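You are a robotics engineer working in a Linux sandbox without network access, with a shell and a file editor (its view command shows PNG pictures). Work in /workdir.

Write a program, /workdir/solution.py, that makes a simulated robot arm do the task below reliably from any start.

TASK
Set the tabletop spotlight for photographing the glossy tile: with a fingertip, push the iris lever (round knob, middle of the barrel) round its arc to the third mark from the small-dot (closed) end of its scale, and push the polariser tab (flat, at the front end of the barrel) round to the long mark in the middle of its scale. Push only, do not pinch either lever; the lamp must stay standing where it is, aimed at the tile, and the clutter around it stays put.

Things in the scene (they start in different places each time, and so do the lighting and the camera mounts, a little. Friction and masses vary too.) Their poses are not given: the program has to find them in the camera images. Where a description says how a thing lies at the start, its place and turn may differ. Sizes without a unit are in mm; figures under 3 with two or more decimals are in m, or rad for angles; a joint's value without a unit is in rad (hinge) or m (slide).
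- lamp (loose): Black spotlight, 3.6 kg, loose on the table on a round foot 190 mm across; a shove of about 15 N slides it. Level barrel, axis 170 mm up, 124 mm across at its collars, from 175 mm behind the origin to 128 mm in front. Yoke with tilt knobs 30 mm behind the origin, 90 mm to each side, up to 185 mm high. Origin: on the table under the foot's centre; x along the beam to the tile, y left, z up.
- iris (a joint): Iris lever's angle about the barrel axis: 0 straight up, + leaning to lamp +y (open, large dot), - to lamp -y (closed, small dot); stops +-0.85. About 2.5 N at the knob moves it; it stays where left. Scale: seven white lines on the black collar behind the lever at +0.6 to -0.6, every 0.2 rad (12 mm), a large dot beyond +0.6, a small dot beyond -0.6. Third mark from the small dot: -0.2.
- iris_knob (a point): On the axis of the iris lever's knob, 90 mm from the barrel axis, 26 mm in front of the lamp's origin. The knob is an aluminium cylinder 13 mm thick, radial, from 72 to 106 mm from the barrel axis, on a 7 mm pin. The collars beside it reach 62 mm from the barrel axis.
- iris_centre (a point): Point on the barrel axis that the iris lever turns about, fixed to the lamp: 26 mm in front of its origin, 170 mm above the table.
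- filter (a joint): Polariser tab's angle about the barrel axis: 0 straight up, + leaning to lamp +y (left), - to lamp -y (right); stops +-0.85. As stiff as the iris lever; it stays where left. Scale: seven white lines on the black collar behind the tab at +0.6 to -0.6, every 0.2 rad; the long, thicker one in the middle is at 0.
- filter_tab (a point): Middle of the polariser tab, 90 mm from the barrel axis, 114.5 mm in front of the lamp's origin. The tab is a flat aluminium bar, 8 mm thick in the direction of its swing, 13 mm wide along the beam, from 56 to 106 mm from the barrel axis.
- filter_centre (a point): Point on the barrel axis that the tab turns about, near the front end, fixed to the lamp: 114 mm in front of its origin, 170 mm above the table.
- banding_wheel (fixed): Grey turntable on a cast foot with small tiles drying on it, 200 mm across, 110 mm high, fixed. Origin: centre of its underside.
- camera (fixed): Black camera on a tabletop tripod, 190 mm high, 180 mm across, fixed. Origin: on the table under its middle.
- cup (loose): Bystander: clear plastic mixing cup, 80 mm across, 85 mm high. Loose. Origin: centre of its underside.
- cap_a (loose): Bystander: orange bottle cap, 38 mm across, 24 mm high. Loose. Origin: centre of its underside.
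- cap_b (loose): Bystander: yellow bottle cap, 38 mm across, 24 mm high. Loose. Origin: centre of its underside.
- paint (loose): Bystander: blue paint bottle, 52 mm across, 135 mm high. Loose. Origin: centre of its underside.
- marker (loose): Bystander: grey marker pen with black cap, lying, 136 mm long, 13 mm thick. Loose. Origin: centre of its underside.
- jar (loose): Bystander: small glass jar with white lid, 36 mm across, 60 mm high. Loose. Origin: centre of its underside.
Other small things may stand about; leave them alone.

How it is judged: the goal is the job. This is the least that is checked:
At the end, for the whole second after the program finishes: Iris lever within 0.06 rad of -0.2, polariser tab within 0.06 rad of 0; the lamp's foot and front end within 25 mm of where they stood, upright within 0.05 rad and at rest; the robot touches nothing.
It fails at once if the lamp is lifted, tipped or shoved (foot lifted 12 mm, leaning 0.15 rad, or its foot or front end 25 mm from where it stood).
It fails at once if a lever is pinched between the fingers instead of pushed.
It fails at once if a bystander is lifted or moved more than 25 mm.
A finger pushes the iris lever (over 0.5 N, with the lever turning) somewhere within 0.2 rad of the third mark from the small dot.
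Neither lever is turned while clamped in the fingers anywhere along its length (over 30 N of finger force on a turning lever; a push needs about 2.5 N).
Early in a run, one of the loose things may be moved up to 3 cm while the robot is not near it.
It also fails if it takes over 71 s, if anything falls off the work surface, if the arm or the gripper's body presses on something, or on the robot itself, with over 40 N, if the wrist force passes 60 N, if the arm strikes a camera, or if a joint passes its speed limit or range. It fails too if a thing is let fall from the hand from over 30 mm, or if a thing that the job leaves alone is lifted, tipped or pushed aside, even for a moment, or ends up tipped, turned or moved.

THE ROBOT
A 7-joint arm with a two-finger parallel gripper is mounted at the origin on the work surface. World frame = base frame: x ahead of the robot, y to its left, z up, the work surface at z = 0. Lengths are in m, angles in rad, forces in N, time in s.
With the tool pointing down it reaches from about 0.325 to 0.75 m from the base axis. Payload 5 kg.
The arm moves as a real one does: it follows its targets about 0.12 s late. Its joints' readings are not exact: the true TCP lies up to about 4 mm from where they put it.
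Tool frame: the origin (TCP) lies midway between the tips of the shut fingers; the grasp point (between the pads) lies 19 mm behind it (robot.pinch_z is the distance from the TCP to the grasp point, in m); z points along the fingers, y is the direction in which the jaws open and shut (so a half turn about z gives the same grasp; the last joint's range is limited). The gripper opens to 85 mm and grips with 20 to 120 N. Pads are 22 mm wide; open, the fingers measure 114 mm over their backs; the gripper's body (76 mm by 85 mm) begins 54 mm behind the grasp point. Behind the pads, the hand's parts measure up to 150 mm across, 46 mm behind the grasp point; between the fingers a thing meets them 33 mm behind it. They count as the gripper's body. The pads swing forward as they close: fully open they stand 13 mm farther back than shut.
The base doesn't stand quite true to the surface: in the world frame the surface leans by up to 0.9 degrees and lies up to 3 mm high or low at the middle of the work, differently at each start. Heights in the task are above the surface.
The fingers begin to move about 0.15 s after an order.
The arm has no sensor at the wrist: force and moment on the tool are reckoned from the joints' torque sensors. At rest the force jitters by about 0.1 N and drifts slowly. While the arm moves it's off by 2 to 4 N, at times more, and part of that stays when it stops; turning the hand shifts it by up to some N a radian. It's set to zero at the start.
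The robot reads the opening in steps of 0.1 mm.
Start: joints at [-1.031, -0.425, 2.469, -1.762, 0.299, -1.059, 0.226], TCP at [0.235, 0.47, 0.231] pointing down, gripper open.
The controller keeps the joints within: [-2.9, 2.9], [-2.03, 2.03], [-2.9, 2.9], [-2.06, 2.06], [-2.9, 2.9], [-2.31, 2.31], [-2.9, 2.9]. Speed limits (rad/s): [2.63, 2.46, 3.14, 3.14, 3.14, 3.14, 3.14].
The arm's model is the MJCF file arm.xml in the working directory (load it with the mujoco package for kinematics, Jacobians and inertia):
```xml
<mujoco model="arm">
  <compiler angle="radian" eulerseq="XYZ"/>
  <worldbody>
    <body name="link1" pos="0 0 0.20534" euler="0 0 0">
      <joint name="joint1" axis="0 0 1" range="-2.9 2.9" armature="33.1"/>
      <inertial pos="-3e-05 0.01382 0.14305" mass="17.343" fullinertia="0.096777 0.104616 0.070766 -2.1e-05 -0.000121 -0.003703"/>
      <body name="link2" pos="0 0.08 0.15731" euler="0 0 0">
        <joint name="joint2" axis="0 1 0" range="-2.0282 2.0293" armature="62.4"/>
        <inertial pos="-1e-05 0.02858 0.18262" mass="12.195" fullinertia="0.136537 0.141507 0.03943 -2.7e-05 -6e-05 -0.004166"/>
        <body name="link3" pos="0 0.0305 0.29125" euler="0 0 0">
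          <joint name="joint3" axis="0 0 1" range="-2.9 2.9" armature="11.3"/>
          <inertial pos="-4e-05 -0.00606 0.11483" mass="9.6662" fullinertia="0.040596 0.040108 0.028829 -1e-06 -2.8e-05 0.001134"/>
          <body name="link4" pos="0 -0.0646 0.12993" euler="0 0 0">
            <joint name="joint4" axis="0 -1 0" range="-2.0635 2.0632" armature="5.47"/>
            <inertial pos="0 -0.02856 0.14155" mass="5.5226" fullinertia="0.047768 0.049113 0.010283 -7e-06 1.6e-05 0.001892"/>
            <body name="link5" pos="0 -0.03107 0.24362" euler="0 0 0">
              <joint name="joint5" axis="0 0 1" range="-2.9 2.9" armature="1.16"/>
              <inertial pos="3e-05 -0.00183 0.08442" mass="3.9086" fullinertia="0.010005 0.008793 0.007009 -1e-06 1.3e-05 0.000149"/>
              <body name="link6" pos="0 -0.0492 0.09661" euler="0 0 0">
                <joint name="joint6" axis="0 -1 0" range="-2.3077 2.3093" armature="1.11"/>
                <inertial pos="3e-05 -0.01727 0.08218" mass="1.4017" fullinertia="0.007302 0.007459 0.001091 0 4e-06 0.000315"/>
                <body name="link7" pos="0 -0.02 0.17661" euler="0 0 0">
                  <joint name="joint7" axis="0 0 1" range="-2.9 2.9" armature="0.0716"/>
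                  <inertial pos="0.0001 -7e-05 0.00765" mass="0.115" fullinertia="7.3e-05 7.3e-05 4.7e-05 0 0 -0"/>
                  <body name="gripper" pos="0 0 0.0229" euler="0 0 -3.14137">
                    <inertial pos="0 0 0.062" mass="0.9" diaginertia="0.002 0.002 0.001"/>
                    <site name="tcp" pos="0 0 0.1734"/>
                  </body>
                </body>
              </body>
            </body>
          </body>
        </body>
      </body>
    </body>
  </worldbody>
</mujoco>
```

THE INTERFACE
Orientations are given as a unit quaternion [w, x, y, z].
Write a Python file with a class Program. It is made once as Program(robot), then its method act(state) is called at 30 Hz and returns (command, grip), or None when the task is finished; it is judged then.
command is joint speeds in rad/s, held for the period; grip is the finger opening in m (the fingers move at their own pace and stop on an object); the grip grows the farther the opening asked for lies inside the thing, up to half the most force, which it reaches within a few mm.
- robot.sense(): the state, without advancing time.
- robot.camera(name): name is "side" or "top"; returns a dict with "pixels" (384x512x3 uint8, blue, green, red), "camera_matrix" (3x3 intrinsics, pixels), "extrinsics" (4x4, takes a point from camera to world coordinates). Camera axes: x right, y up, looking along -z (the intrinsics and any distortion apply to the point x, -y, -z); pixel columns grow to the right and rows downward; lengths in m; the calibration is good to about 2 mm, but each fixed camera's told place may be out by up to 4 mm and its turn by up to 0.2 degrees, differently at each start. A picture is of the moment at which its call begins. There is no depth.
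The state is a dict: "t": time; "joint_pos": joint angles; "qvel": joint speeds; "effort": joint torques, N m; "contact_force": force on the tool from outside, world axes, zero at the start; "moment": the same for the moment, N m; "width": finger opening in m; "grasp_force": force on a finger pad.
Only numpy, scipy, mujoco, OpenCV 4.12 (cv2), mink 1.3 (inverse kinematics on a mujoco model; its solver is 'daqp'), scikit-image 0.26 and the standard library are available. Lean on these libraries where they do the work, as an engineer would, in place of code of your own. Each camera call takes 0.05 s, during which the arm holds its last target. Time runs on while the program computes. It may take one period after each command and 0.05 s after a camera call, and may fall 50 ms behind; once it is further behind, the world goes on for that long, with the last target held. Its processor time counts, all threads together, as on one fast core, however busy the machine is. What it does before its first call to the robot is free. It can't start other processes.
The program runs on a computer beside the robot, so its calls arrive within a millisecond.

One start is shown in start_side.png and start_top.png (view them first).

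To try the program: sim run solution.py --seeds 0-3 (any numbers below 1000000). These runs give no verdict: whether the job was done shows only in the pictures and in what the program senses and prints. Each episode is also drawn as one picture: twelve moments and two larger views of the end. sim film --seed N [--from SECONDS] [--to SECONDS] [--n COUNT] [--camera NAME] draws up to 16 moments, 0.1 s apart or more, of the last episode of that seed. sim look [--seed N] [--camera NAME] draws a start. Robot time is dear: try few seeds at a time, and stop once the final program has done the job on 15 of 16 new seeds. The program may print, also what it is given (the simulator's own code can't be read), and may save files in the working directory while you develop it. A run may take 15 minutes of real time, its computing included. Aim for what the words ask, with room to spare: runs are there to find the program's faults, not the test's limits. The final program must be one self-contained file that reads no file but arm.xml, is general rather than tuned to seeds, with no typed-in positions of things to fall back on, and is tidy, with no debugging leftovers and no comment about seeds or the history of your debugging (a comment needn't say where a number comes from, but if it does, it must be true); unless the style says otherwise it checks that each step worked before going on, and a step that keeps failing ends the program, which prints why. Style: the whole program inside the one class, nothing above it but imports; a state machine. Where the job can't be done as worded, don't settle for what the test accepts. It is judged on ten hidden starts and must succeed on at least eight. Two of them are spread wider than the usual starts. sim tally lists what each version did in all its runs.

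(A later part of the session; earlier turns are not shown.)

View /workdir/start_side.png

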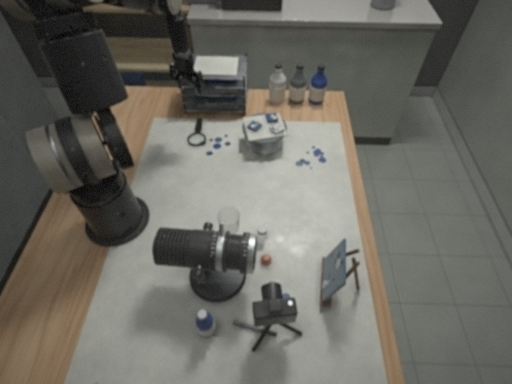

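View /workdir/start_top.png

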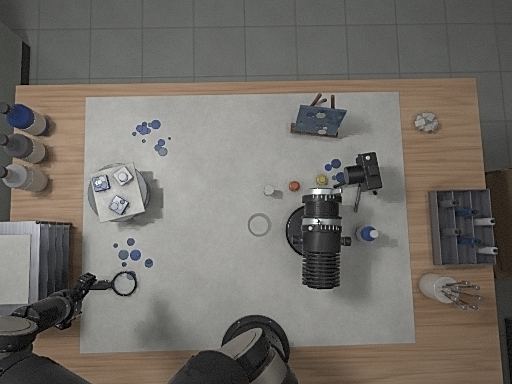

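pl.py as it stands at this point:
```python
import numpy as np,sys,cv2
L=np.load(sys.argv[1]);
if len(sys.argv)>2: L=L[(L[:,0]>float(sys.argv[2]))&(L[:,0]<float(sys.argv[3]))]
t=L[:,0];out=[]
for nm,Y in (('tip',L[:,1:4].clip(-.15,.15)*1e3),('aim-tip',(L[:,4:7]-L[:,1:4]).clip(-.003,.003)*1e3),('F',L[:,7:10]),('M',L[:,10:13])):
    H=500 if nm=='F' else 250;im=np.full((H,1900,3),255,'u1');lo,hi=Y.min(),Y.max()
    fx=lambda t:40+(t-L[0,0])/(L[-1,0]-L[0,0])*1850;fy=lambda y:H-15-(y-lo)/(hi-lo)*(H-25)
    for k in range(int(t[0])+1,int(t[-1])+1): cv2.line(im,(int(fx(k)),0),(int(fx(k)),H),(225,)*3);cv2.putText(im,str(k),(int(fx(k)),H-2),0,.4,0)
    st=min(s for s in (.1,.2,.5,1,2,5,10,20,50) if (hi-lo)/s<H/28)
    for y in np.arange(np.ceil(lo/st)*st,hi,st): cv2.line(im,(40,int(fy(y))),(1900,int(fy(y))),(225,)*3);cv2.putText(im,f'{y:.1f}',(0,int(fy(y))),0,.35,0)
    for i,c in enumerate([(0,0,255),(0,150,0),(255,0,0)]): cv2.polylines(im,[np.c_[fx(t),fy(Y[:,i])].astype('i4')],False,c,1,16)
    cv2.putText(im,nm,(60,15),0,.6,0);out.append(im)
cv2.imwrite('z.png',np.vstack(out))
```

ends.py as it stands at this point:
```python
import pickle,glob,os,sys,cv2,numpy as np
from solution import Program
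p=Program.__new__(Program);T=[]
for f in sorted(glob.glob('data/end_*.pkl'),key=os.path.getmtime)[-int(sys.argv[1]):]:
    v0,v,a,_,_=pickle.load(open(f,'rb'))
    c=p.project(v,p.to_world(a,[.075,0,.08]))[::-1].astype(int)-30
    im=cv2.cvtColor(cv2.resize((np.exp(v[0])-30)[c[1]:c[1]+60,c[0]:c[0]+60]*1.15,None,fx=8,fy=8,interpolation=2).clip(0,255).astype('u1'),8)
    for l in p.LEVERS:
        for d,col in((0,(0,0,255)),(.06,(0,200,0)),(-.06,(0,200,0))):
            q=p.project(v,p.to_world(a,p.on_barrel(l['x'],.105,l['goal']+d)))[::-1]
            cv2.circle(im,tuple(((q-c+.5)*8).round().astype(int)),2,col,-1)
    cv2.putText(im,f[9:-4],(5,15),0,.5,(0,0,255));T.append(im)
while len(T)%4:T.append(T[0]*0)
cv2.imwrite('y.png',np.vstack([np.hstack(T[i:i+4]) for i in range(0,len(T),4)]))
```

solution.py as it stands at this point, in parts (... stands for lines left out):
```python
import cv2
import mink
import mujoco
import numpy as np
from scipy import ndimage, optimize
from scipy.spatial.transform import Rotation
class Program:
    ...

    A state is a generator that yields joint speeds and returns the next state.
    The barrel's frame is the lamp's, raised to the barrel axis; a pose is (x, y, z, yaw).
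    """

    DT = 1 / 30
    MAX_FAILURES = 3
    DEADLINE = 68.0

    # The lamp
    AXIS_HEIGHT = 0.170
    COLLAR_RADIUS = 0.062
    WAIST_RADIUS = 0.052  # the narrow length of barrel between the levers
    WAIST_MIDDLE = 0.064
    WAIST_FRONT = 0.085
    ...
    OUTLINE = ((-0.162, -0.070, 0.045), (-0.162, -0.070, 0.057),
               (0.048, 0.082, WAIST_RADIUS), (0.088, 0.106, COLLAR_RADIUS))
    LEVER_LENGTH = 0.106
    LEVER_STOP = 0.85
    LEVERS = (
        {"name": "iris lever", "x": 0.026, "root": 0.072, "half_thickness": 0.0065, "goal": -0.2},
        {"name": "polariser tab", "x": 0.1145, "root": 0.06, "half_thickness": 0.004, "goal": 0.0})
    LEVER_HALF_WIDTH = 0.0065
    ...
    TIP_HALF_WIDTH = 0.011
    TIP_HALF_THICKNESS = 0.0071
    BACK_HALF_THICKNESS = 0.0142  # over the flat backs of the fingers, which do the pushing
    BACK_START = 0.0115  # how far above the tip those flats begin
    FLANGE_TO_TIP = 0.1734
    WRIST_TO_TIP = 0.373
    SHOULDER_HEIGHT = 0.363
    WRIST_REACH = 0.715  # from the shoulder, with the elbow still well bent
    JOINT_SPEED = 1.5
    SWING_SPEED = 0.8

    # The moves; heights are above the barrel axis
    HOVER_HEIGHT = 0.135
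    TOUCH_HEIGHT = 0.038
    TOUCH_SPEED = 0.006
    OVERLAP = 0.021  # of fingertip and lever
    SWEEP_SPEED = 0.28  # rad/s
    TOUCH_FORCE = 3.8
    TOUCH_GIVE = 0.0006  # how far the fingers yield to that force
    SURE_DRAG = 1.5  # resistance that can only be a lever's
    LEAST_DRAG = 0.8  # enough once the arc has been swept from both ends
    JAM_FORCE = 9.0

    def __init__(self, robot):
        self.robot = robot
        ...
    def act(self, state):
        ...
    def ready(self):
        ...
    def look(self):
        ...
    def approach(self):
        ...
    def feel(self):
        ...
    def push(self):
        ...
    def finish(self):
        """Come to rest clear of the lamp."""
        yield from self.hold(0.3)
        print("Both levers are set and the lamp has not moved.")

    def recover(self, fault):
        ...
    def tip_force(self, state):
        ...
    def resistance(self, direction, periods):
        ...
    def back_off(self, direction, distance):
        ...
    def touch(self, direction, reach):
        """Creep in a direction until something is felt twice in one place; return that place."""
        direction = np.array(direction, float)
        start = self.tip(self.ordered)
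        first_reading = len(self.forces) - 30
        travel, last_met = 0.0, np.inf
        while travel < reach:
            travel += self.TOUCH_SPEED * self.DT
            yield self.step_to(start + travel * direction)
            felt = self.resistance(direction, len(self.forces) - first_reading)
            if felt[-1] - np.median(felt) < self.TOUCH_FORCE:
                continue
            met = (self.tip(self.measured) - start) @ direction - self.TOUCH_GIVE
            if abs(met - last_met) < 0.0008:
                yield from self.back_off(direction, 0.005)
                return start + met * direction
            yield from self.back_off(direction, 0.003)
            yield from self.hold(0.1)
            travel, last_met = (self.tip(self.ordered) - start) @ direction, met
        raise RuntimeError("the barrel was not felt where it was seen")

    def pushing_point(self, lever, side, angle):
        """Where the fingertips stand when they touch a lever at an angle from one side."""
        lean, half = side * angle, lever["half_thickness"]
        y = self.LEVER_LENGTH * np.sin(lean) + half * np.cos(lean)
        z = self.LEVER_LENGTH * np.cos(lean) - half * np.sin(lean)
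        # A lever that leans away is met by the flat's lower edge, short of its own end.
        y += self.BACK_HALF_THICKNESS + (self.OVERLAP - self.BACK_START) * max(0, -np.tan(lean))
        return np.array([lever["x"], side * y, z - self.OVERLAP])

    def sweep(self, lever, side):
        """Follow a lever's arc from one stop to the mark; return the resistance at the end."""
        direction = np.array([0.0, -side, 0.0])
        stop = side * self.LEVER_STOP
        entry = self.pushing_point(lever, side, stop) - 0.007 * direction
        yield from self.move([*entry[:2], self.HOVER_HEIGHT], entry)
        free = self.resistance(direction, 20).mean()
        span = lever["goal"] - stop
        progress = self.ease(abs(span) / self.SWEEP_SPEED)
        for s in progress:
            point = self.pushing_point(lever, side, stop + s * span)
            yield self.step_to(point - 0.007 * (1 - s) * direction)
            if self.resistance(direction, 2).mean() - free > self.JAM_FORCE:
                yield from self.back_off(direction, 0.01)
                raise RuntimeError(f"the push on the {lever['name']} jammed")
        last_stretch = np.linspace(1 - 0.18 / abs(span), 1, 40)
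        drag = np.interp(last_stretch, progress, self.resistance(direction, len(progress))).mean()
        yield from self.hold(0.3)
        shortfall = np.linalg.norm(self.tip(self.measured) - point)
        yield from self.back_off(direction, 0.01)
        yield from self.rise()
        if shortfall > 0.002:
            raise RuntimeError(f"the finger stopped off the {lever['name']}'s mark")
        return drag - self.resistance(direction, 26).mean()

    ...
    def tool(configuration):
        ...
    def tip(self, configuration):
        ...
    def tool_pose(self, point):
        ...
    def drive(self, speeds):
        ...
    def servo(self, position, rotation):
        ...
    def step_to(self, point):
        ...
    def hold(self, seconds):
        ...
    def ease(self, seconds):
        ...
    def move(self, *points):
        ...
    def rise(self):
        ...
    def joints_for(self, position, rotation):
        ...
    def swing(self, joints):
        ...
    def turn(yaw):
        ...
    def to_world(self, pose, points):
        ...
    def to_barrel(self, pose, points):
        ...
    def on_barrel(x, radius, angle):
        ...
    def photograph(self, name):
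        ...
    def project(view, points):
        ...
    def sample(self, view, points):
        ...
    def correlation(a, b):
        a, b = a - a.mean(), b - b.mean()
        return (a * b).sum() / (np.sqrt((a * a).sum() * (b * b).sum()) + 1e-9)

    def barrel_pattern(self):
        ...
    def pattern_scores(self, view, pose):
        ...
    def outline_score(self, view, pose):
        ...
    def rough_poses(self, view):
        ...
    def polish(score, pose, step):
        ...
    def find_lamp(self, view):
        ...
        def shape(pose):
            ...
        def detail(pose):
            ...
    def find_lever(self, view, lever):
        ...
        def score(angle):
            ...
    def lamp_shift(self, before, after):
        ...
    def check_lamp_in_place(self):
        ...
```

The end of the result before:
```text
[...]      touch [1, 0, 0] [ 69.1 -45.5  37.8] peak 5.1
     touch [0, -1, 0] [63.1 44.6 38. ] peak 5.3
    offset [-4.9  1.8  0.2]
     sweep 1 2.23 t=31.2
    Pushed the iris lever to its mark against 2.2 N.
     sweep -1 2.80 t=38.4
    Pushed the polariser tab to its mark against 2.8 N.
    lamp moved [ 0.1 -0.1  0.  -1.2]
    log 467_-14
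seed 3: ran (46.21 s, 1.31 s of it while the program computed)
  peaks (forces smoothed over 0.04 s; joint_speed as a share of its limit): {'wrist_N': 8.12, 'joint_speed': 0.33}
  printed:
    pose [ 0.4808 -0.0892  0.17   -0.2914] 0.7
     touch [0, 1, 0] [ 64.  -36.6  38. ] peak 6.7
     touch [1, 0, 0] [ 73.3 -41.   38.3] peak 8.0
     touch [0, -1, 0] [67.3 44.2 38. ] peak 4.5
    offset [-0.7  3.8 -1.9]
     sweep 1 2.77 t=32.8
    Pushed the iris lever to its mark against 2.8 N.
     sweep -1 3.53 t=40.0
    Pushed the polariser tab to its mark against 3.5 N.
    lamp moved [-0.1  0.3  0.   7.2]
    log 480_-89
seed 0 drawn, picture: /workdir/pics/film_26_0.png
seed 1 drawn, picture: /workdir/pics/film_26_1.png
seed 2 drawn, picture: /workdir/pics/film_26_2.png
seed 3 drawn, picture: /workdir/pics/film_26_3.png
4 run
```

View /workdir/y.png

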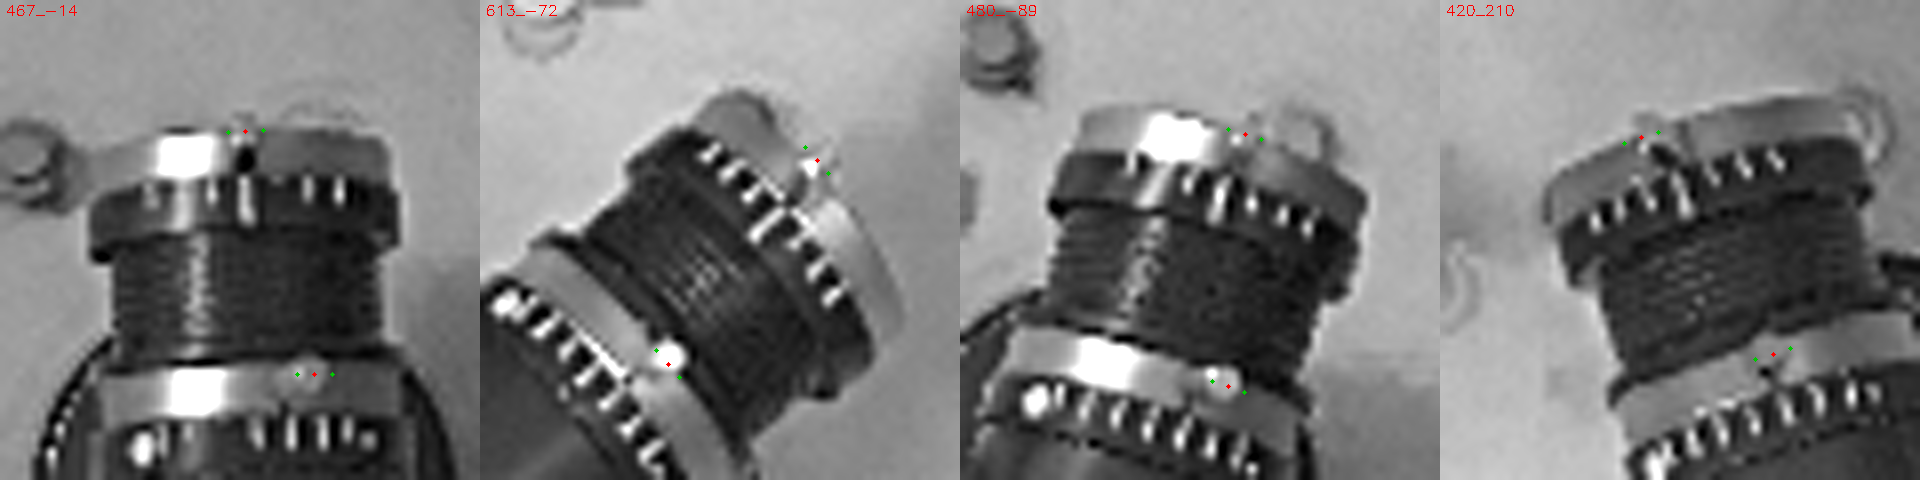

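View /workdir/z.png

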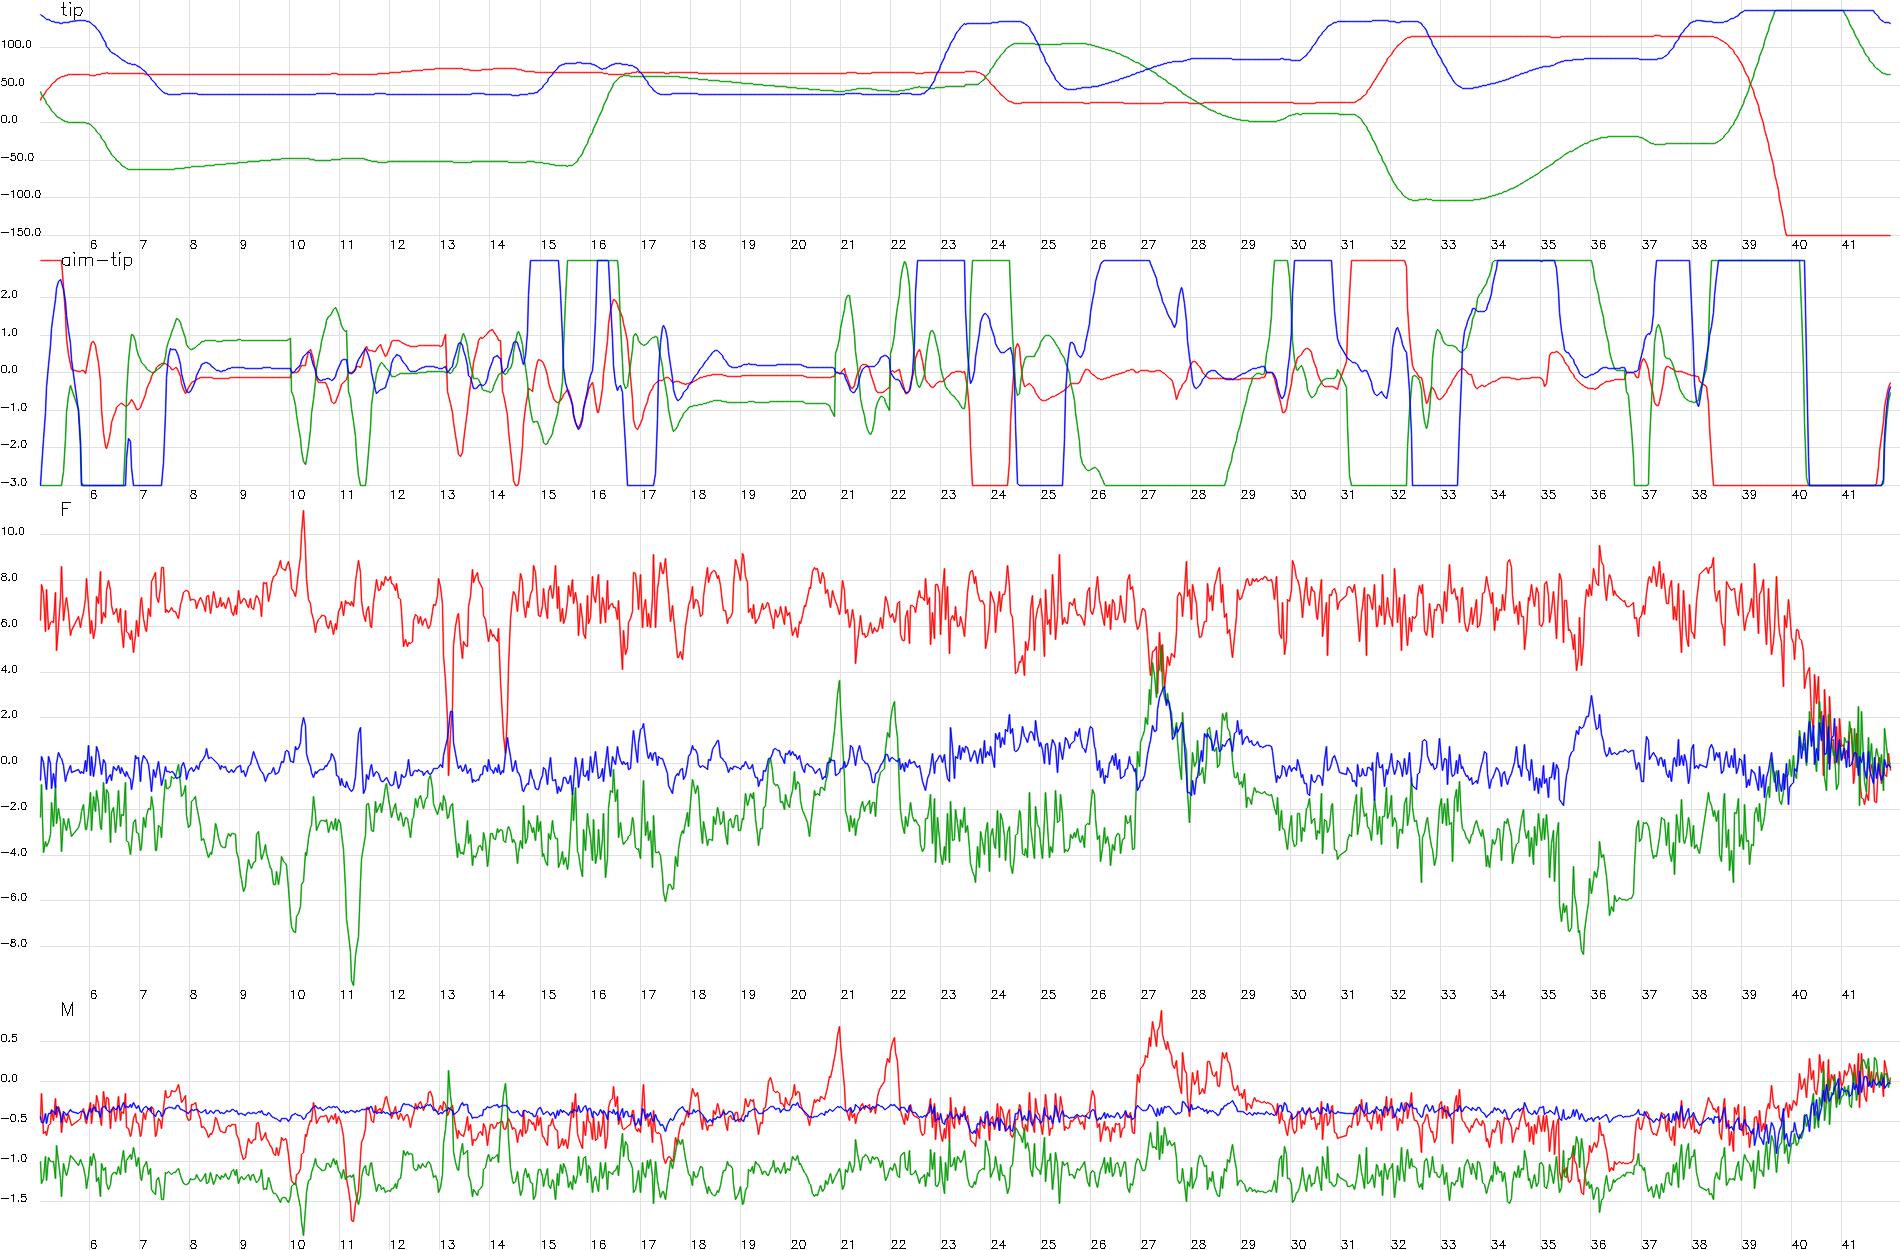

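```bash
cd /workdir; python3 - <<'E'
s=open('solution.py').read()
def sub(a,b):
    global s
    assert a in s,a; s=s.replace(a,b)
sub("    OVERLAP = 0.021  # of fingertip and lever\n","    OVERLAP = 0.018  # of finger and upright lever\n    OVERLAP_PER_RADIAN = 0.009\n    RUN_UP = 0.007\n")
sub('''        return np.array([lever["x"], side * y, z - self.OVERLAP])''','''        # The finger climbs a little faster than the lever's end, so that friction helps the push.
        z -= self.OVERLAP + self.OVERLAP_PER_RADIAN * abs(lean)
        return np.array([lever["x"], side * y, z])''')
sub("The finger climbs a little faster than the lever's end, so that friction helps the push.","The finger rises and sinks a little faster than the lever's end, so friction helps.")
sub("stop) - 0.007 * direction","stop) - self.RUN_UP * direction")
sub("point - 0.007 * (1 - s) * direction","point - self.RUN_UP * (1 - s) ** 12 * direction")
sub("SWEEP_SPEED = 0.28","SWEEP_SPEED = 0.25")
open('solution.py','w').write(s)
E
cat solution.py dev.txt > dev.py; sim run dev.py --seeds 1 | grep -v touch;  sim run dev.py --seeds 3-9 | grep -v -e touch -e drawn; python3 ends.py 8; python3 pl.py data/log_480_-89.npy 24 42
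```

View /workdir/y.png

View /workdir/z.png

```text
seed 1: ran (53.59 s, 1.26 s of it while the program computed)
  peaks (forces smoothed over 0.04 s; joint_speed as a share of its limit): {'wrist_N': 8.19, 'joint_speed': 0.33}
  printed:
    pose [0.4208 0.2105 0.17   0.2983] 0.64
    offset [ 1.2 -5.7  0.5]
     sweep -1 0.07 t=31.6
     sweep 1 2.50 t=39.8
    Pushed the iris lever to its mark against 2.5 N.
     sweep -1 2.75 t=47.4
    Pushed the polariser tab to its mark against 2.7 N.
    lamp moved [ 0.  -0.1  0.  -2.8]
    log 420_210
seed 1 drawn, picture: /workdir/pics/film_27_1.png
1 run
seed 3: ran (47.08 s, 1.31 s of it while the program computed)
  peaks (forces smoothed over 0.04 s; joint_speed as a share of its limit): {'wrist_N': 7.75, 'joint_speed': 0.33}
  printed:
    pose [ 0.4808 -0.0892  0.17   -0.2914] 0.7
    offset [-0.7  3.8 -1.9]
     sweep 1 2.75 t=33.3
    Pushed the iris lever to its mark against 2.7 N.
     sweep -1 2.58 t=40.9
    Pushed the polariser tab to its mark against 2.6 N.
    lamp moved [-0.   0.   0.   0.1]
    log 480_-89
seed 4: ran (45.78 s, 1.22 s of it while the program computed)
  peaks (forces smoothed over 0.04 s; joint_speed as a share of its limit): {'wrist_N': 8.03, 'joint_speed': 0.33}
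  printed:
    pose [ 0.5423  0.003   0.17   -0.3799] 0.8
    offset [2.2 3.3 2.9]
     sweep 1 3.13 t=32.1
    Pushed the iris lever to its mark against 3.1 N.
     sweep -1 2.82 t=39.7
    Pushed the polariser tab to its mark against 2.8 N.
    lamp moved [0.3 0.2 0.  1.5]
    log 542_2
seed 5: ran (46.27 s, 1.2 s of it while the program computed)
  peaks (forces smoothed over 0.04 s; joint_speed as a share of its limit): {'wrist_N': 5.18, 'joint_speed': 0.33}
  printed:
    pose [ 0.5273  0.0781  0.17   -0.1986] 0.75
    offset [0.9 1.8 0.8]
     sweep 1 4.18 t=32.6
    Pushed the iris lever to its mark against 4.2 N.
     sweep -1 2.77 t=40.2
    Pushed the polariser tab to its mark against 2.8 N.
    lamp moved [-0.1 -0.   0.   0.2]
    log 527_78
seed 6: ran (45.6 s, 1.27 s of it while the program computed)
  peaks (forces smoothed over 0.04 s; joint_speed as a share of its limit): {'wrist_N': 8.07, 'joint_speed': 0.33}
  printed:
    pose [ 0.4995 -0.0427  0.17   -0.1084] 0.8
    offset [1.5 3.1 2.8]
     sweep 1 2.51 t=31.9
    Pushed the iris lever to its mark against 2.5 N.
     sweep -1 2.83 t=39.5
    Pushed the polariser tab to its mark against 2.8 N.
    lamp moved [ 0.4 -0.2  0.  -1.3]
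    log 499_-42
seed 7: ran (52.67 s, 1.2 s of it while the program computed)
  peaks (forces smoothed over 0.04 s; joint_speed as a share of its limit): {'wrist_N': 6.03, 'joint_speed': 0.33}
  printed:
    pose [ 0.5056  0.0997  0.17   -0.247 ] 0.76
    offset [0.5 3.2 3.3]
     sweep 1 2.99 t=31.8
    Pushed the iris lever to its mark against 3.0 N.
     sweep 1 0.39 t=39.3
     sweep -1 2.28 t=46.5
    Pushed the polariser tab to its mark against 2.3 N.
    lamp moved [-0.1  0.1  0.  -1.3]
    log 505_99
seed 8: ran (53.38 s, 1.18 s of it while the program computed)
  peaks (forces smoothed over 0.04 s; joint_speed as a share of its limit): {'wrist_N': 7.35, 'joint_speed': 0.33}
  printed:
    pose [ 0.4239  0.0584  0.17   -0.0069] 0.84
    offset [-0.8  2.9  0.1]
     sweep -1 0.47 t=31.4
     sweep 1 2.14 t=39.5
    Pushed the iris lever to its mark against 2.1 N.
     sweep -1 2.68 t=47.1
    Pushed the polariser tab to its mark against 2.7 N.
    lamp moved [-0.  -0.1  0.  -0.5]
    log 423_58
seed 9: ran (45.62 s, 1.22 s of it while the program computed)
  peaks (forces smoothed over 0.04 s; joint_speed as a share of its limit): {'wrist_N': 7.79, 'joint_speed': 0.33}
  printed:
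    pose [ 0.5421 -0.053   0.17    0.2528] 0.71
    offset [-4.2  1.2 -0.8]
     sweep 1 2.45 t=32.1
    Pushed the iris lever to its mark against 2.5 N.
     sweep -1 2.33 t=39.7
    Pushed the polariser tab to its mark against 2.3 N.
    lamp moved [-0.1 -0.3  0.  -3.1]
    log 542_-52
7 run
```

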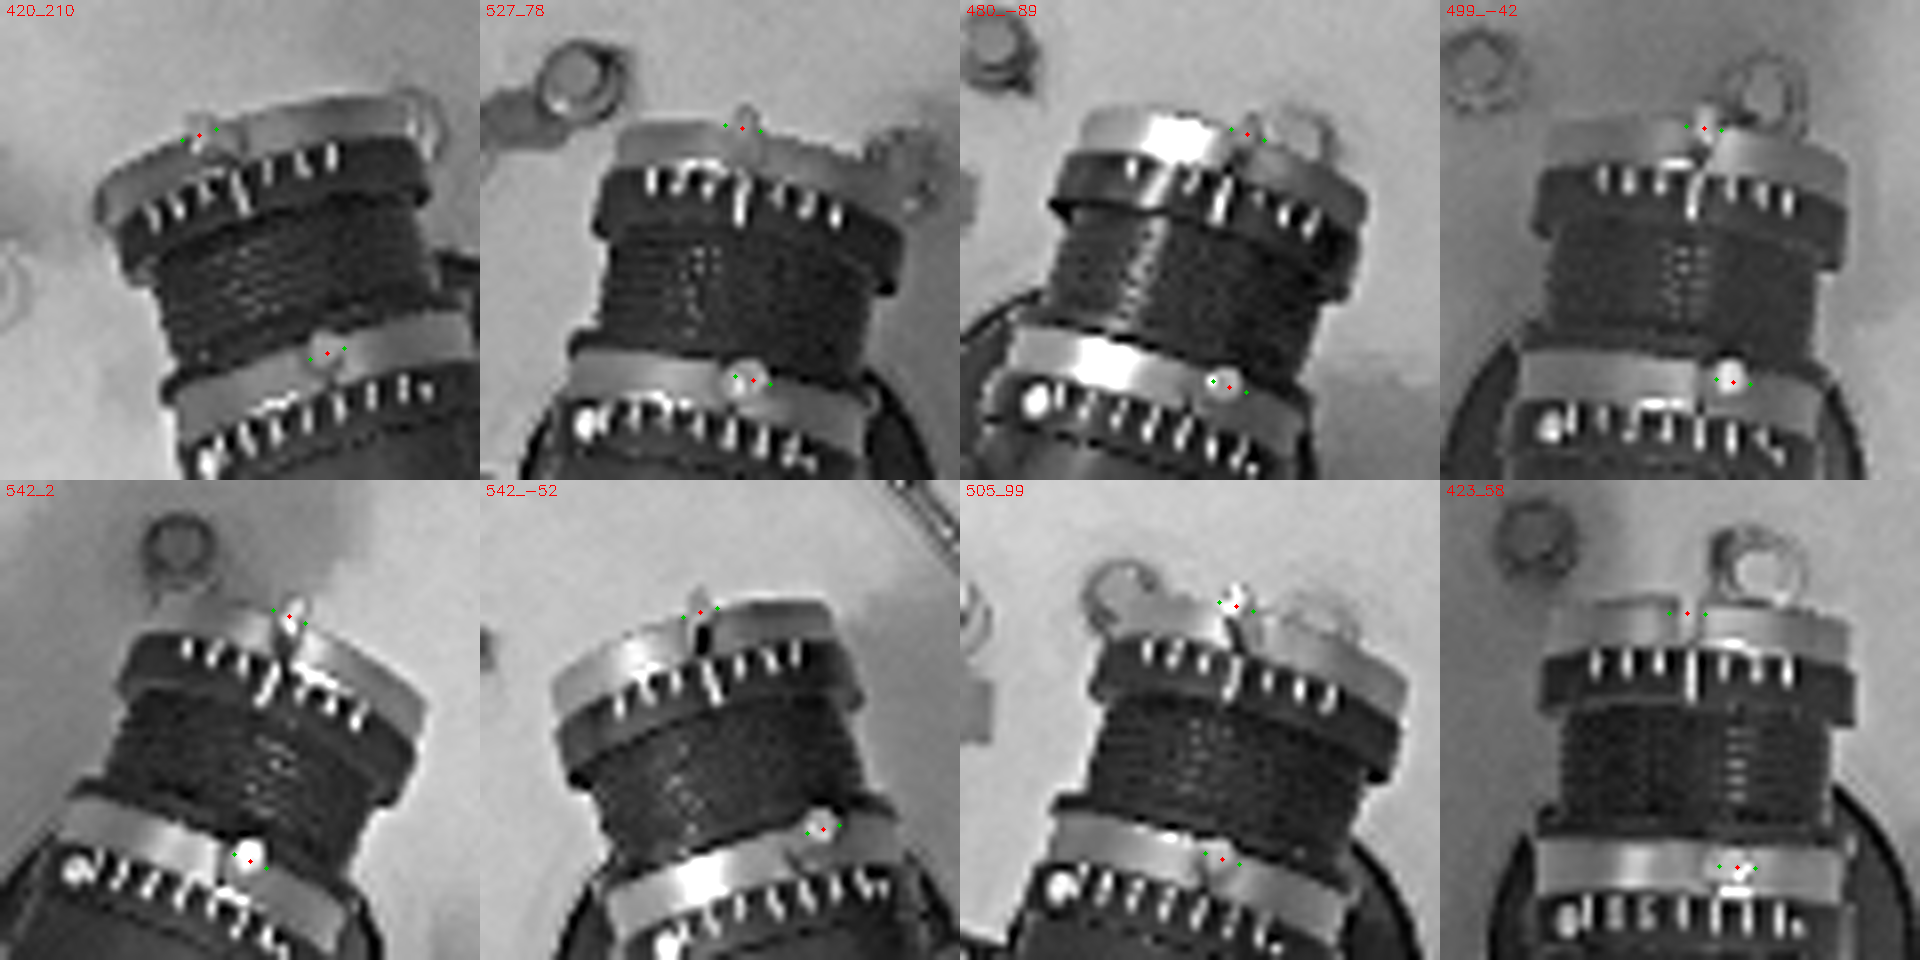

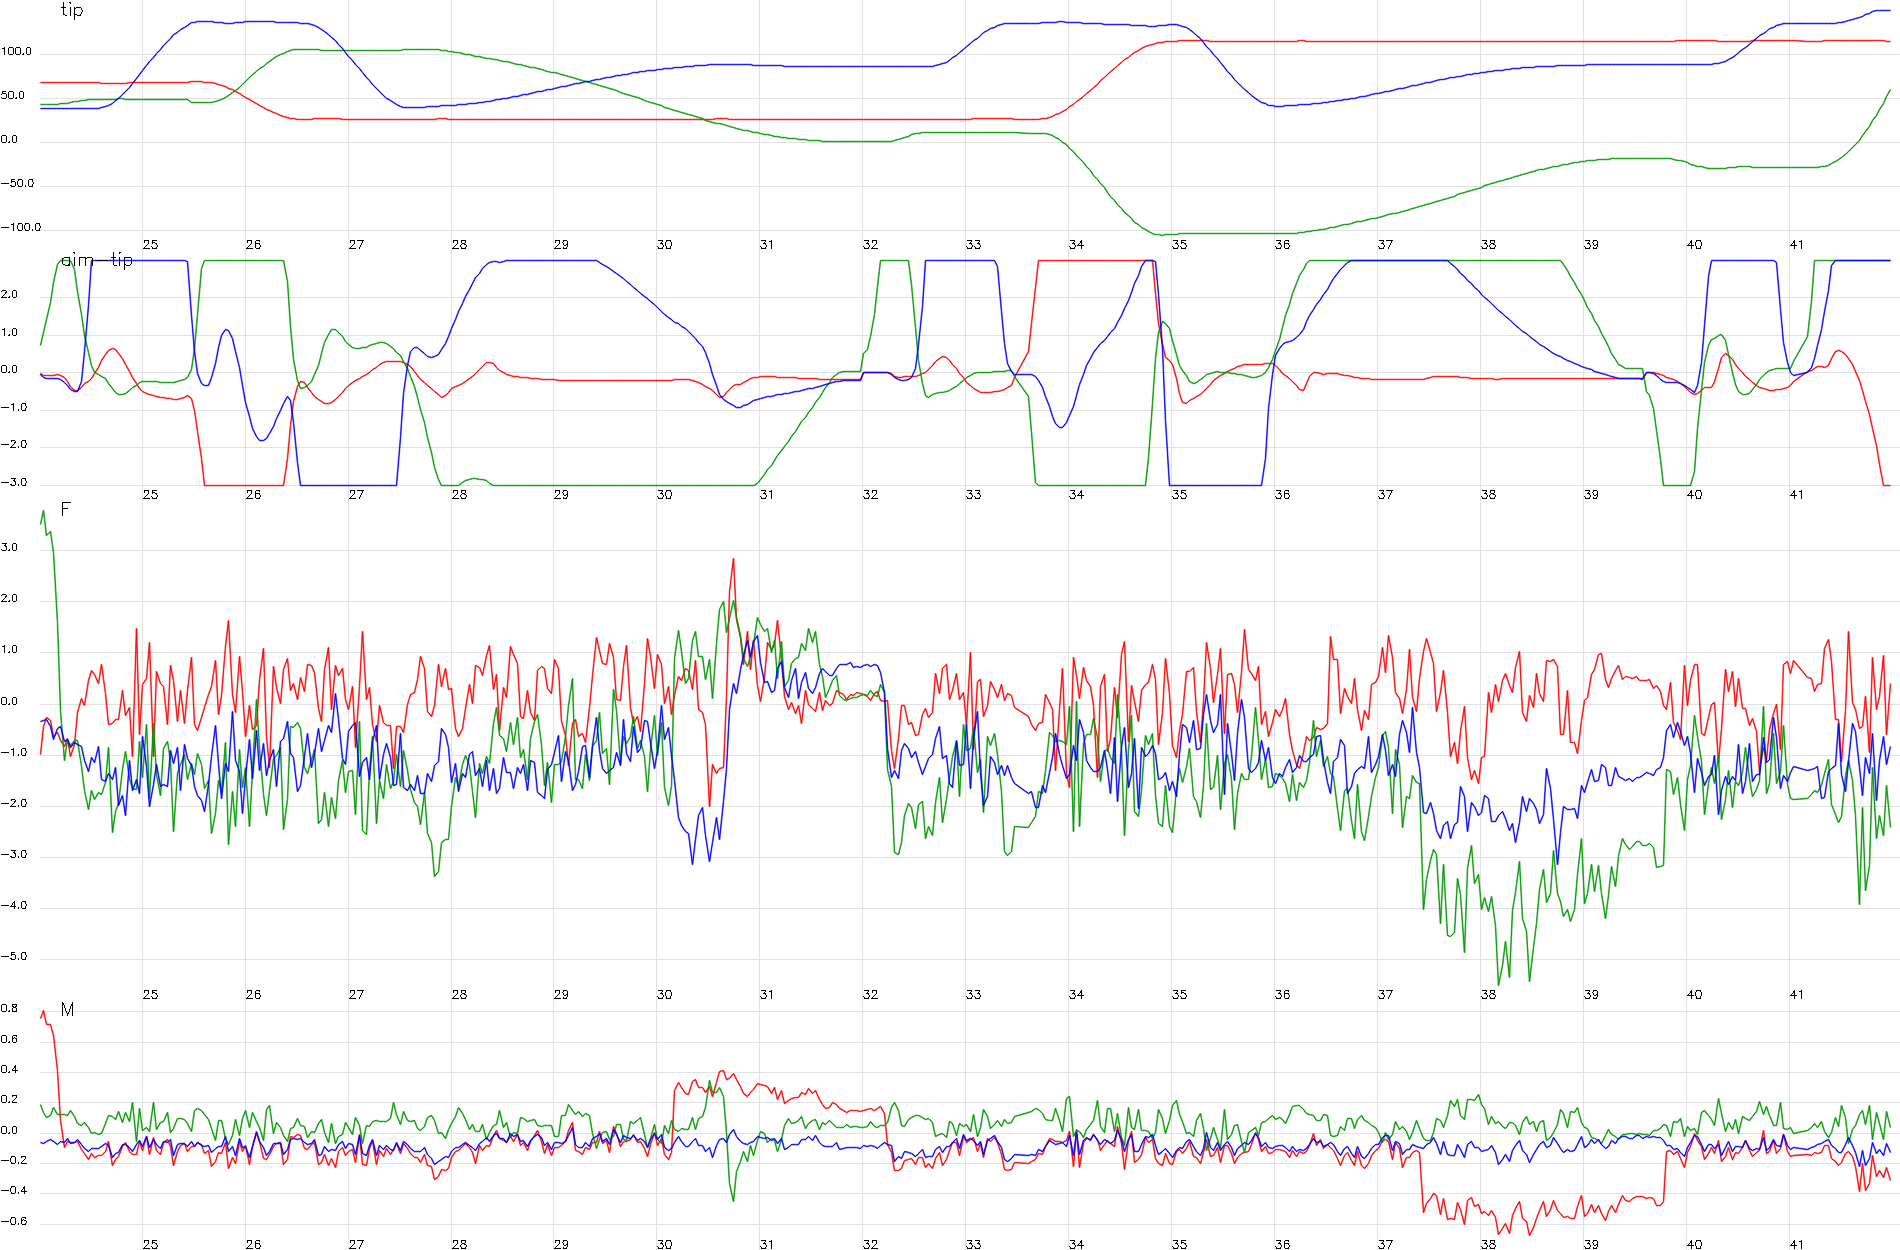

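```bash
cd /workdir; python3 - <<'E'
s=open('solution.py').read()
def sub(a,b):
    global s
    assert a in s,a; s=s.replace(a,b)
sub("The finger rises and sinks a little faster than the lever's end, so friction helps.","The finger climbs a little faster than the lever's end, so friction helps the push.")
sub("* abs(lean)","* max(0, lean)")
sub("TOUCH_GIVE = 0.0006  # how far the fingers yield to that force","GIVE = 0.0005  # how far the fingers yield in a touch or a push");sub("self.TOUCH_GIVE","self.GIVE")
sub("side * y, z])","side * (y - self.GIVE), z])")
sub("DEADLINE = 68.0","DEADLINE = 69.0")
sub('''        """Come to rest clear of the lamp."""
''','''        """Come to rest clear of the lamp, and off the set if there is time."""
        if self.robot.sense()["t"] < self.DEADLINE - 6:
            yield from self.swing(self.lookout)
''')
sub('''        return (a * b).sum() /''','''        return (a * b).sum() /''')
open('solution.py','w').write(s)
E
cat > ts.py <<'E'
import pickle,glob,cv2,numpy as np
from solution import Program
p=Program.__new__(Program)
for f in glob.glob('data/end_*.pkl'):
    _,_,p.pose,a,b=pickle.load(open(f,'rb'));o=[]
    H=cv2.convexHull(p.project(b,p.to_world(p.pose,p.on_barrel(np.array([[-.175],[.128]]),.068,np.arange(0,6.3,.3)).reshape(-1,3)))[::-1].T.astype('i4').copy())
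    m=cv2.fillConvexPoly(np.zeros((384,512),'u1'),H,1);bg=np.where(m,np.median(b[0][cv2.dilate(m,np.ones((25,25)))>m]),b[0])
    for d in ([0,0,0],[.006,0,0],[0,.006,0],[-.03,0,0],[0,.03,0],[.02,-.02,0]):
        t=(p.project(b,p.pose[:3]+d)-p.project(b,p.pose[:3]))[::-1];w=lambda i:cv2.warpAffine(i,np.c_[np.eye(2),t],(512,384))
        o.append(p.lamp_shift(a,(np.where(w(m),w(b[0]),bg).astype('f4'),b[1])))
    print(np.round(np.array(o)*1e3))
E
python3 ts.py
(cat solution.py dev.txt; cat <<'E'
Dev=Program
class Program(Dev):
    def photograph(s,n):
        v=super().photograph(n)
        if s.pose is None: v=(np.roll(v[0],6,1),v[1])
        return v
E
) > dev2.py; sim run dev2.py --seeds 13 | grep -v touch; awk 'length>100' solution.py; sed -n 1,290p solution.py
```

```text
[ 0.  6.  6. 30. 30. 29.]
[ 0.  6.  6. 29. 28. 28.]
[ 0.  6.  6. 30. 29. 29.]
[ 0.  6.  6. 29. 29. 28.]
[ 0.  6.  6. 30. 30. 29.]
[ 0.  6.  6. 31. 29. 29.]
[ 0.  7.  6. 30. 30. 28.]
[ 0.  6.  6. 30. 29. 29.]
[ 0.  7.  6. 30. 30. 27.]
[ 0.  6.  6. 30. 30. 28.]
seed 13: ran (68.32 s, 1.88 s of it while the program computed)
  peaks (forces smoothed over 0.04 s; joint_speed as a share of its limit): {'wrist_N': 7.26, 'joint_speed': 0.33}
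  printed:
    pose [ 0.5391  0.0749  0.17   -0.2133] 0.72
    shift 0.021213203435596427
    Starting again: the lamp has moved by 21 mm.
    pose [ 0.5392  0.0931  0.17   -0.2146] 0.72
    offset [-2.5 -0.7  0.7]
     sweep -1 0.19 t=39.2
     sweep 1 2.71 t=47.4
    Pushed the iris lever to its mark against 2.7 N.
     sweep 1 0.23 t=54.9
     sweep -1 2.54 t=62.2
    Pushed the polariser tab to its mark against 2.5 N.
    lamp moved [0.  0.  0.  0.2]
    log 539_74
seed 13 drawn, picture: /workdir/pics/film_35_13.png
1 run
import cv2
import mink
import mujoco
import numpy as np
from scipy import ndimage, optimize
from scipy.spatial.transform import Rotation


class Program:
    """Sets a spotlight's iris lever and polariser tab by pushing them with the shut fingers.

    States: ready -> look -> approach -> feel -> push (once for each lever) -> finish.
    The top camera finds the lamp, light touches on the barrel take out the errors of
    camera and arm, and a fingertip then sweeps each lever's arc from a stop to the mark.
    A failed check leads to recover, which starts again from look or gives up.

    A state is a generator that yields joint speeds and returns the next state.
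    The barrel's frame is the lamp's, raised to the barrel axis; a pose is (x, y, z, yaw).
    """

    DT = 1 / 30
    MAX_FAILURES = 3
    DEADLINE = 69.0

    # The lamp
    AXIS_HEIGHT = 0.170
    COLLAR_RADIUS = 0.062
    WAIST_RADIUS = 0.052  # the narrow length of barrel between the levers
    WAIST_MIDDLE = 0.064
    WAIST_FRONT = 0.085
    # Edges of the barrel's silhouette: from x, to x, radius
    OUTLINE = ((-0.162, -0.070, 0.045), (-0.162, -0.070, 0.057),
               (0.048, 0.082, WAIST_RADIUS), (0.088, 0.106, COLLAR_RADIUS))
    LEVER_LENGTH = 0.106
    LEVER_STOP = 0.85
    LEVERS = (
        {"name": "iris lever", "x": 0.026, "root": 0.072, "half_thickness": 0.0065, "goal": -0.2},
        {"name": "polariser tab", "x": 0.1145, "root": 0.06, "half_thickness": 0.004, "goal": 0.0})
    LEVER_HALF_WIDTH = 0.0065

    # The robot
    TIP_HALF_WIDTH = 0.011
    TIP_HALF_THICKNESS = 0.0071
    BACK_HALF_THICKNESS = 0.0142  # over the flat backs of the fingers, which do the pushing
    BACK_START = 0.0115  # how far above the tip those flats begin
    FLANGE_TO_TIP = 0.1734
    WRIST_TO_TIP = 0.373
    SHOULDER_HEIGHT = 0.363
    WRIST_REACH = 0.715  # from the shoulder, with the elbow still well bent
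    JOINT_SPEED = 1.5
    SWING_SPEED = 0.8

    # The moves; heights are above the barrel axis
    HOVER_HEIGHT = 0.135
    TOUCH_HEIGHT = 0.038
    TOUCH_SPEED = 0.006
    OVERLAP = 0.018  # of finger and upright lever
    OVERLAP_PER_RADIAN = 0.009
    RUN_UP = 0.007
    SWEEP_SPEED = 0.25  # rad/s
    TOUCH_FORCE = 3.8
    GIVE = 0.0005  # how far the fingers yield in a touch or a push
    SURE_DRAG = 1.5  # resistance that can only be a lever's
    LEAST_DRAG = 0.8  # enough once the arc has been swept from both ends
    JAM_FORCE = 9.0

    def __init__(self, robot):
        self.robot = robot
        model = mujoco.MjModel.from_xml_path("arm.xml")
        self.ordered = mink.Configuration(model)
        self.measured = mink.Configuration(model)
        self.tool_task = mink.FrameTask("tcp", "site", position_cost=1.0, orientation_cost=0.3)
        self.limits = [mink.ConfigurationLimit(model, min_distance_from_limits=0.04)]
        self.skin_points, self.skin_shade = self.barrel_pattern()

        self.ordered.update(np.array(robot.sense()["joint_pos"]))
        self.lookout = None
        self.pose = None
        self.side_view = None
        self.seen_angles = {}
        self.forces = []
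        self.unset = list(self.LEVERS)
        self.failures = 0
        self.running = self.ready()

    def act(self, state):
        if state["t"] > self.DEADLINE:
            print("Giving up: out of time.")
            return None
        self.measured.update(np.array(state["joint_pos"]))
        self.forces.append(self.tip_force(state))
        while True:
            try:
                return next(self.running), 0.0
            except StopIteration as ended:
                if ended.value is None:
                    return None
                self.running = ended.value()
            except RuntimeError as fault:
                self.running = self.recover(fault)

    # ---- States ----

    def ready(self):
        """Lift the hand straight up, above everything on the table, while the fingers shut."""
        start = self.tool(self.ordered)
        climb = self.AXIS_HEIGHT + self.HOVER_HEIGHT - start.translation()[2]
        for s in self.ease(1.0):
            yield self.servo(start.translation() + [0, 0, s * climb], start.rotation())
        self.lookout = self.ordered.q
        return self.look

    def look(self):
        """Find the lamp while the arm is out of the cameras' way."""
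        yield from self.hold(0.2)
        self.side_view = self.photograph("side")
        top_view = self.photograph("top")
        self.pose, match = self.find_lamp(top_view)
        if match < 0.4:
            raise RuntimeError("the lamp was not found in the top view")
        self.seen_angles = {lever["name"]: self.find_lever(top_view, lever) for lever in self.unset}
        return self.approach

    def approach(self):
        """Bring the fingertips over the barrel's waist."""
        hover = self.tool_pose([self.WAIST_MIDDLE, 0, self.HOVER_HEIGHT])
        yield from self.swing(self.joints_for(*hover))
        yield from self.check_lamp_in_place()
        return self.feel

    def feel(self):
        """Touch both shoulders of the waist and the collar ahead of it, and correct the pose."""
        x, z = self.WAIST_MIDDLE, self.TOUCH_HEIGHT
        beside, above = 0.062, 0.078
        yield from self.move([x, -beside, above], [x, -beside, z])
        right = yield from self.touch([0, 1, 0], 0.048)
        collar = yield from self.touch([1, 0, 0], 0.026)
        x = collar[0] - 0.006
        yield from self.move([x, right[1] - 0.01, above], [x, beside, above], [x, beside, z])
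        left = yield from self.touch([0, -1, 0], 0.048)
        yield from self.rise()

        half_chord = (left[1] - right[1]) / 2 - self.TIP_HALF_THICKNESS
        chord_height = np.sqrt(max(self.WAIST_RADIUS ** 2 - half_chord ** 2, 0))
        offset = np.array([collar[0] + self.TIP_HALF_WIDTH - self.WAIST_FRONT,
                           (left[1] + right[1]) / 2,
                           (left[2] + right[2]) / 2 - chord_height])
        if np.any(abs(offset) > [0.015, 0.015, 0.011]):
            raise RuntimeError(f"touch and camera disagree by {np.round(offset * 1000)} mm")
        self.pose[:3] = self.to_world(self.pose, offset)
        return self.push

    def push(self):
        """Sweep the next lever to its mark: from the side it is seen on, else from the other."""
        lever = self.unset[0]
        side = 1 if self.seen_angles[lever["name"]] > lever["goal"] else -1
        drag = yield from self.sweep(lever, side)
        if drag < self.SURE_DRAG:
            drag = max(drag, (yield from self.sweep(lever, -side)))
        if drag < self.LEAST_DRAG:
            raise RuntimeError(f"the {lever['name']} was not felt at its mark")
        yield from self.check_lamp_in_place()
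        print(f"Pushed the {lever['name']} to its mark against {drag:.1f} N.")
        self.unset.pop(0)
        return self.push if self.unset else self.finish

    def finish(self):
        """Come to rest clear of the lamp, and off the set if there is time."""
        if self.robot.sense()["t"] < self.DEADLINE - 6:
            yield from self.swing(self.lookout)
        yield from self.hold(0.3)
        print("Both levers are set and the lamp has not moved.")

    def recover(self, fault):
        """Lift clear, then go back for another look or give up."""
        self.failures += 1
        yield from self.rise()
        if self.failures >= self.MAX_FAILURES:
            print(f"Giving up: {fault}.")
            return None
        print(f"Starting again: {fault}.")
        yield from self.swing(self.lookout)
        return self.look

    # ---- Contact ----

    def tip_force(self, state):
        """Sideways force on the fingertips, averaged from the force and the moment readings."""
        along = self.tool(self.measured).rotation().as_matrix()[:, 2]
        from_moment = np.cross(state["moment"], along) / self.FLANGE_TO_TIP
        return (from_moment + state["contact_force"]) / 2

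    def resistance(self, direction, periods):
        """The latest forces opposing a direction of the barrel's frame, oldest first."""
        return -np.array(self.forces[-periods:]) @ self.turn(self.pose[3]) @ direction

    def back_off(self, direction, distance):
        """Unload the fingertips at once, then draw them back against a direction."""
        here = self.tip(self.measured)
        yield self.step_to(here - 0.0005 * direction)
        yield from self.move(here - distance * direction)

    def touch(self, direction, reach):
        """Creep in a direction until something is felt twice in one place; return that place."""
        direction = np.array(direction, float)
        start = self.tip(self.ordered)
        first_reading = len(self.forces) - 30
        travel, last_met = 0.0, np.inf
        while travel < reach:
            travel += self.TOUCH_SPEED * self.DT
            yield self.step_to(start + travel * direction)
            felt = self.resistance(direction, len(self.forces) - first_reading)
            if felt[-1] - np.median(felt) < self.TOUCH_FORCE:
                continue
            met = (self.tip(self.measured) - start) @ direction - self.GIVE
            if abs(met - last_met) < 0.0008:
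                yield from self.back_off(direction, 0.005)
                return start + met * direction
            yield from self.back_off(direction, 0.003)
            yield from self.hold(0.1)
            travel, last_met = (self.tip(self.ordered) - start) @ direction, met
        raise RuntimeError("the barrel was not felt where it was seen")

    def pushing_point(self, lever, side, angle):
        """Where the fingertips stand when they touch a lever at an angle from one side."""
        lean, half = side * angle, lever["half_thickness"]
        y = self.LEVER_LENGTH * np.sin(lean) + half * np.cos(lean)
        z = self.LEVER_LENGTH * np.cos(lean) - half * np.sin(lean)
        # A lever that leans away is met by the flat's lower edge, short of its own end.
        y += self.BACK_HALF_THICKNESS + (self.OVERLAP - self.BACK_START) * max(0, -np.tan(lean))
        # The finger climbs a little faster than the lever's end, so friction helps the push.
        z -= self.OVERLAP + self.OVERLAP_PER_RADIAN * max(0, lean)
        return np.array([lever["x"], side * (y - self.GIVE), z])

    def sweep(self, lever, side):
        """Follow a lever's arc from one stop to the mark; return the resistance at the end."""
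        direction = np.array([0.0, -side, 0.0])
        stop = side * self.LEVER_STOP
        entry = self.pushing_point(lever, side, stop) - self.RUN_UP * direction
        yield from self.move([*entry[:2], self.HOVER_HEIGHT], entry)
        free = self.resistance(direction, 20).mean()
        span = lever["goal"] - stop
        progress = self.ease(abs(span) / self.SWEEP_SPEED)
        for s in progress:
            point = self.pushing_point(lever, side, stop + s * span)
            yield self.step_to(point - self.RUN_UP * (1 - s) ** 12 * direction)
            if self.resistance(direction, 2).mean() - free > self.JAM_FORCE:
                yield from self.back_off(direction, 0.01)
                raise RuntimeError(f"the push on the {lever['name']} jammed")
        last_stretch = np.linspace(1 - 0.18 / abs(span), 1, 40)
        drag = np.interp(last_stretch, progress, self.resistance(direction, len(progress))).mean()
        yield from self.hold(0.3)
        shortfall = np.linalg.norm(self.tip(self.measured) - point)
        yield from self.back_off(direction, 0.01)
        yield from self.rise()
        if shortfall > 0.002:
            raise RuntimeError(f"the finger stopped off the {lever['name']}'s mark")
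        return drag - self.resistance(direction, 26).mean()

    # ---- Motion ----

    @staticmethod
    def tool(configuration):
        return configuration.get_transform_frame_to_world("tcp", "site")

    def tip(self, configuration):
        """Fingertip position in the barrel's frame."""
        return self.to_barrel(self.pose, self.tool(configuration).translation())

    def tool_pose(self, point):
        """World pose for a point of the barrel's frame: fingers down, jaws across the barrel.

        Near the end of the arm's reach the hand leans back along the barrel.
        """
        position = self.to_world(self.pose, point)
        wrist = position + [0, 0, self.WRIST_TO_TIP - self.SHOULDER_HEIGHT]
        distance = np.linalg.norm(wrist)
        beam, left, up = self.turn(self.pose[3]).T
        reach_per_radian = self.WRIST_TO_TIP * max(wrist @ beam / distance, 0.3)
        pitch = np.clip((distance - self.WRIST_REACH) / reach_per_radian, 0, 0.45)
        flip = np.copysign(1, beam @ position)  # of two equal turns, the one nearer mid-range
        upright = mink.SO3.from_matrix(np.column_stack([flip * beam, -flip * left, -up]))
        return position, mink.SO3.exp(-pitch * left) @ upright

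    def drive(self, speeds):
        """Limit joint speeds and keep track of where they send the arm."""
        speeds = speeds / max(1.0, abs(speeds).max() / self.JOINT_SPEED)
        self.ordered.integrate_inplace(speeds, self.DT)
        return speeds
```

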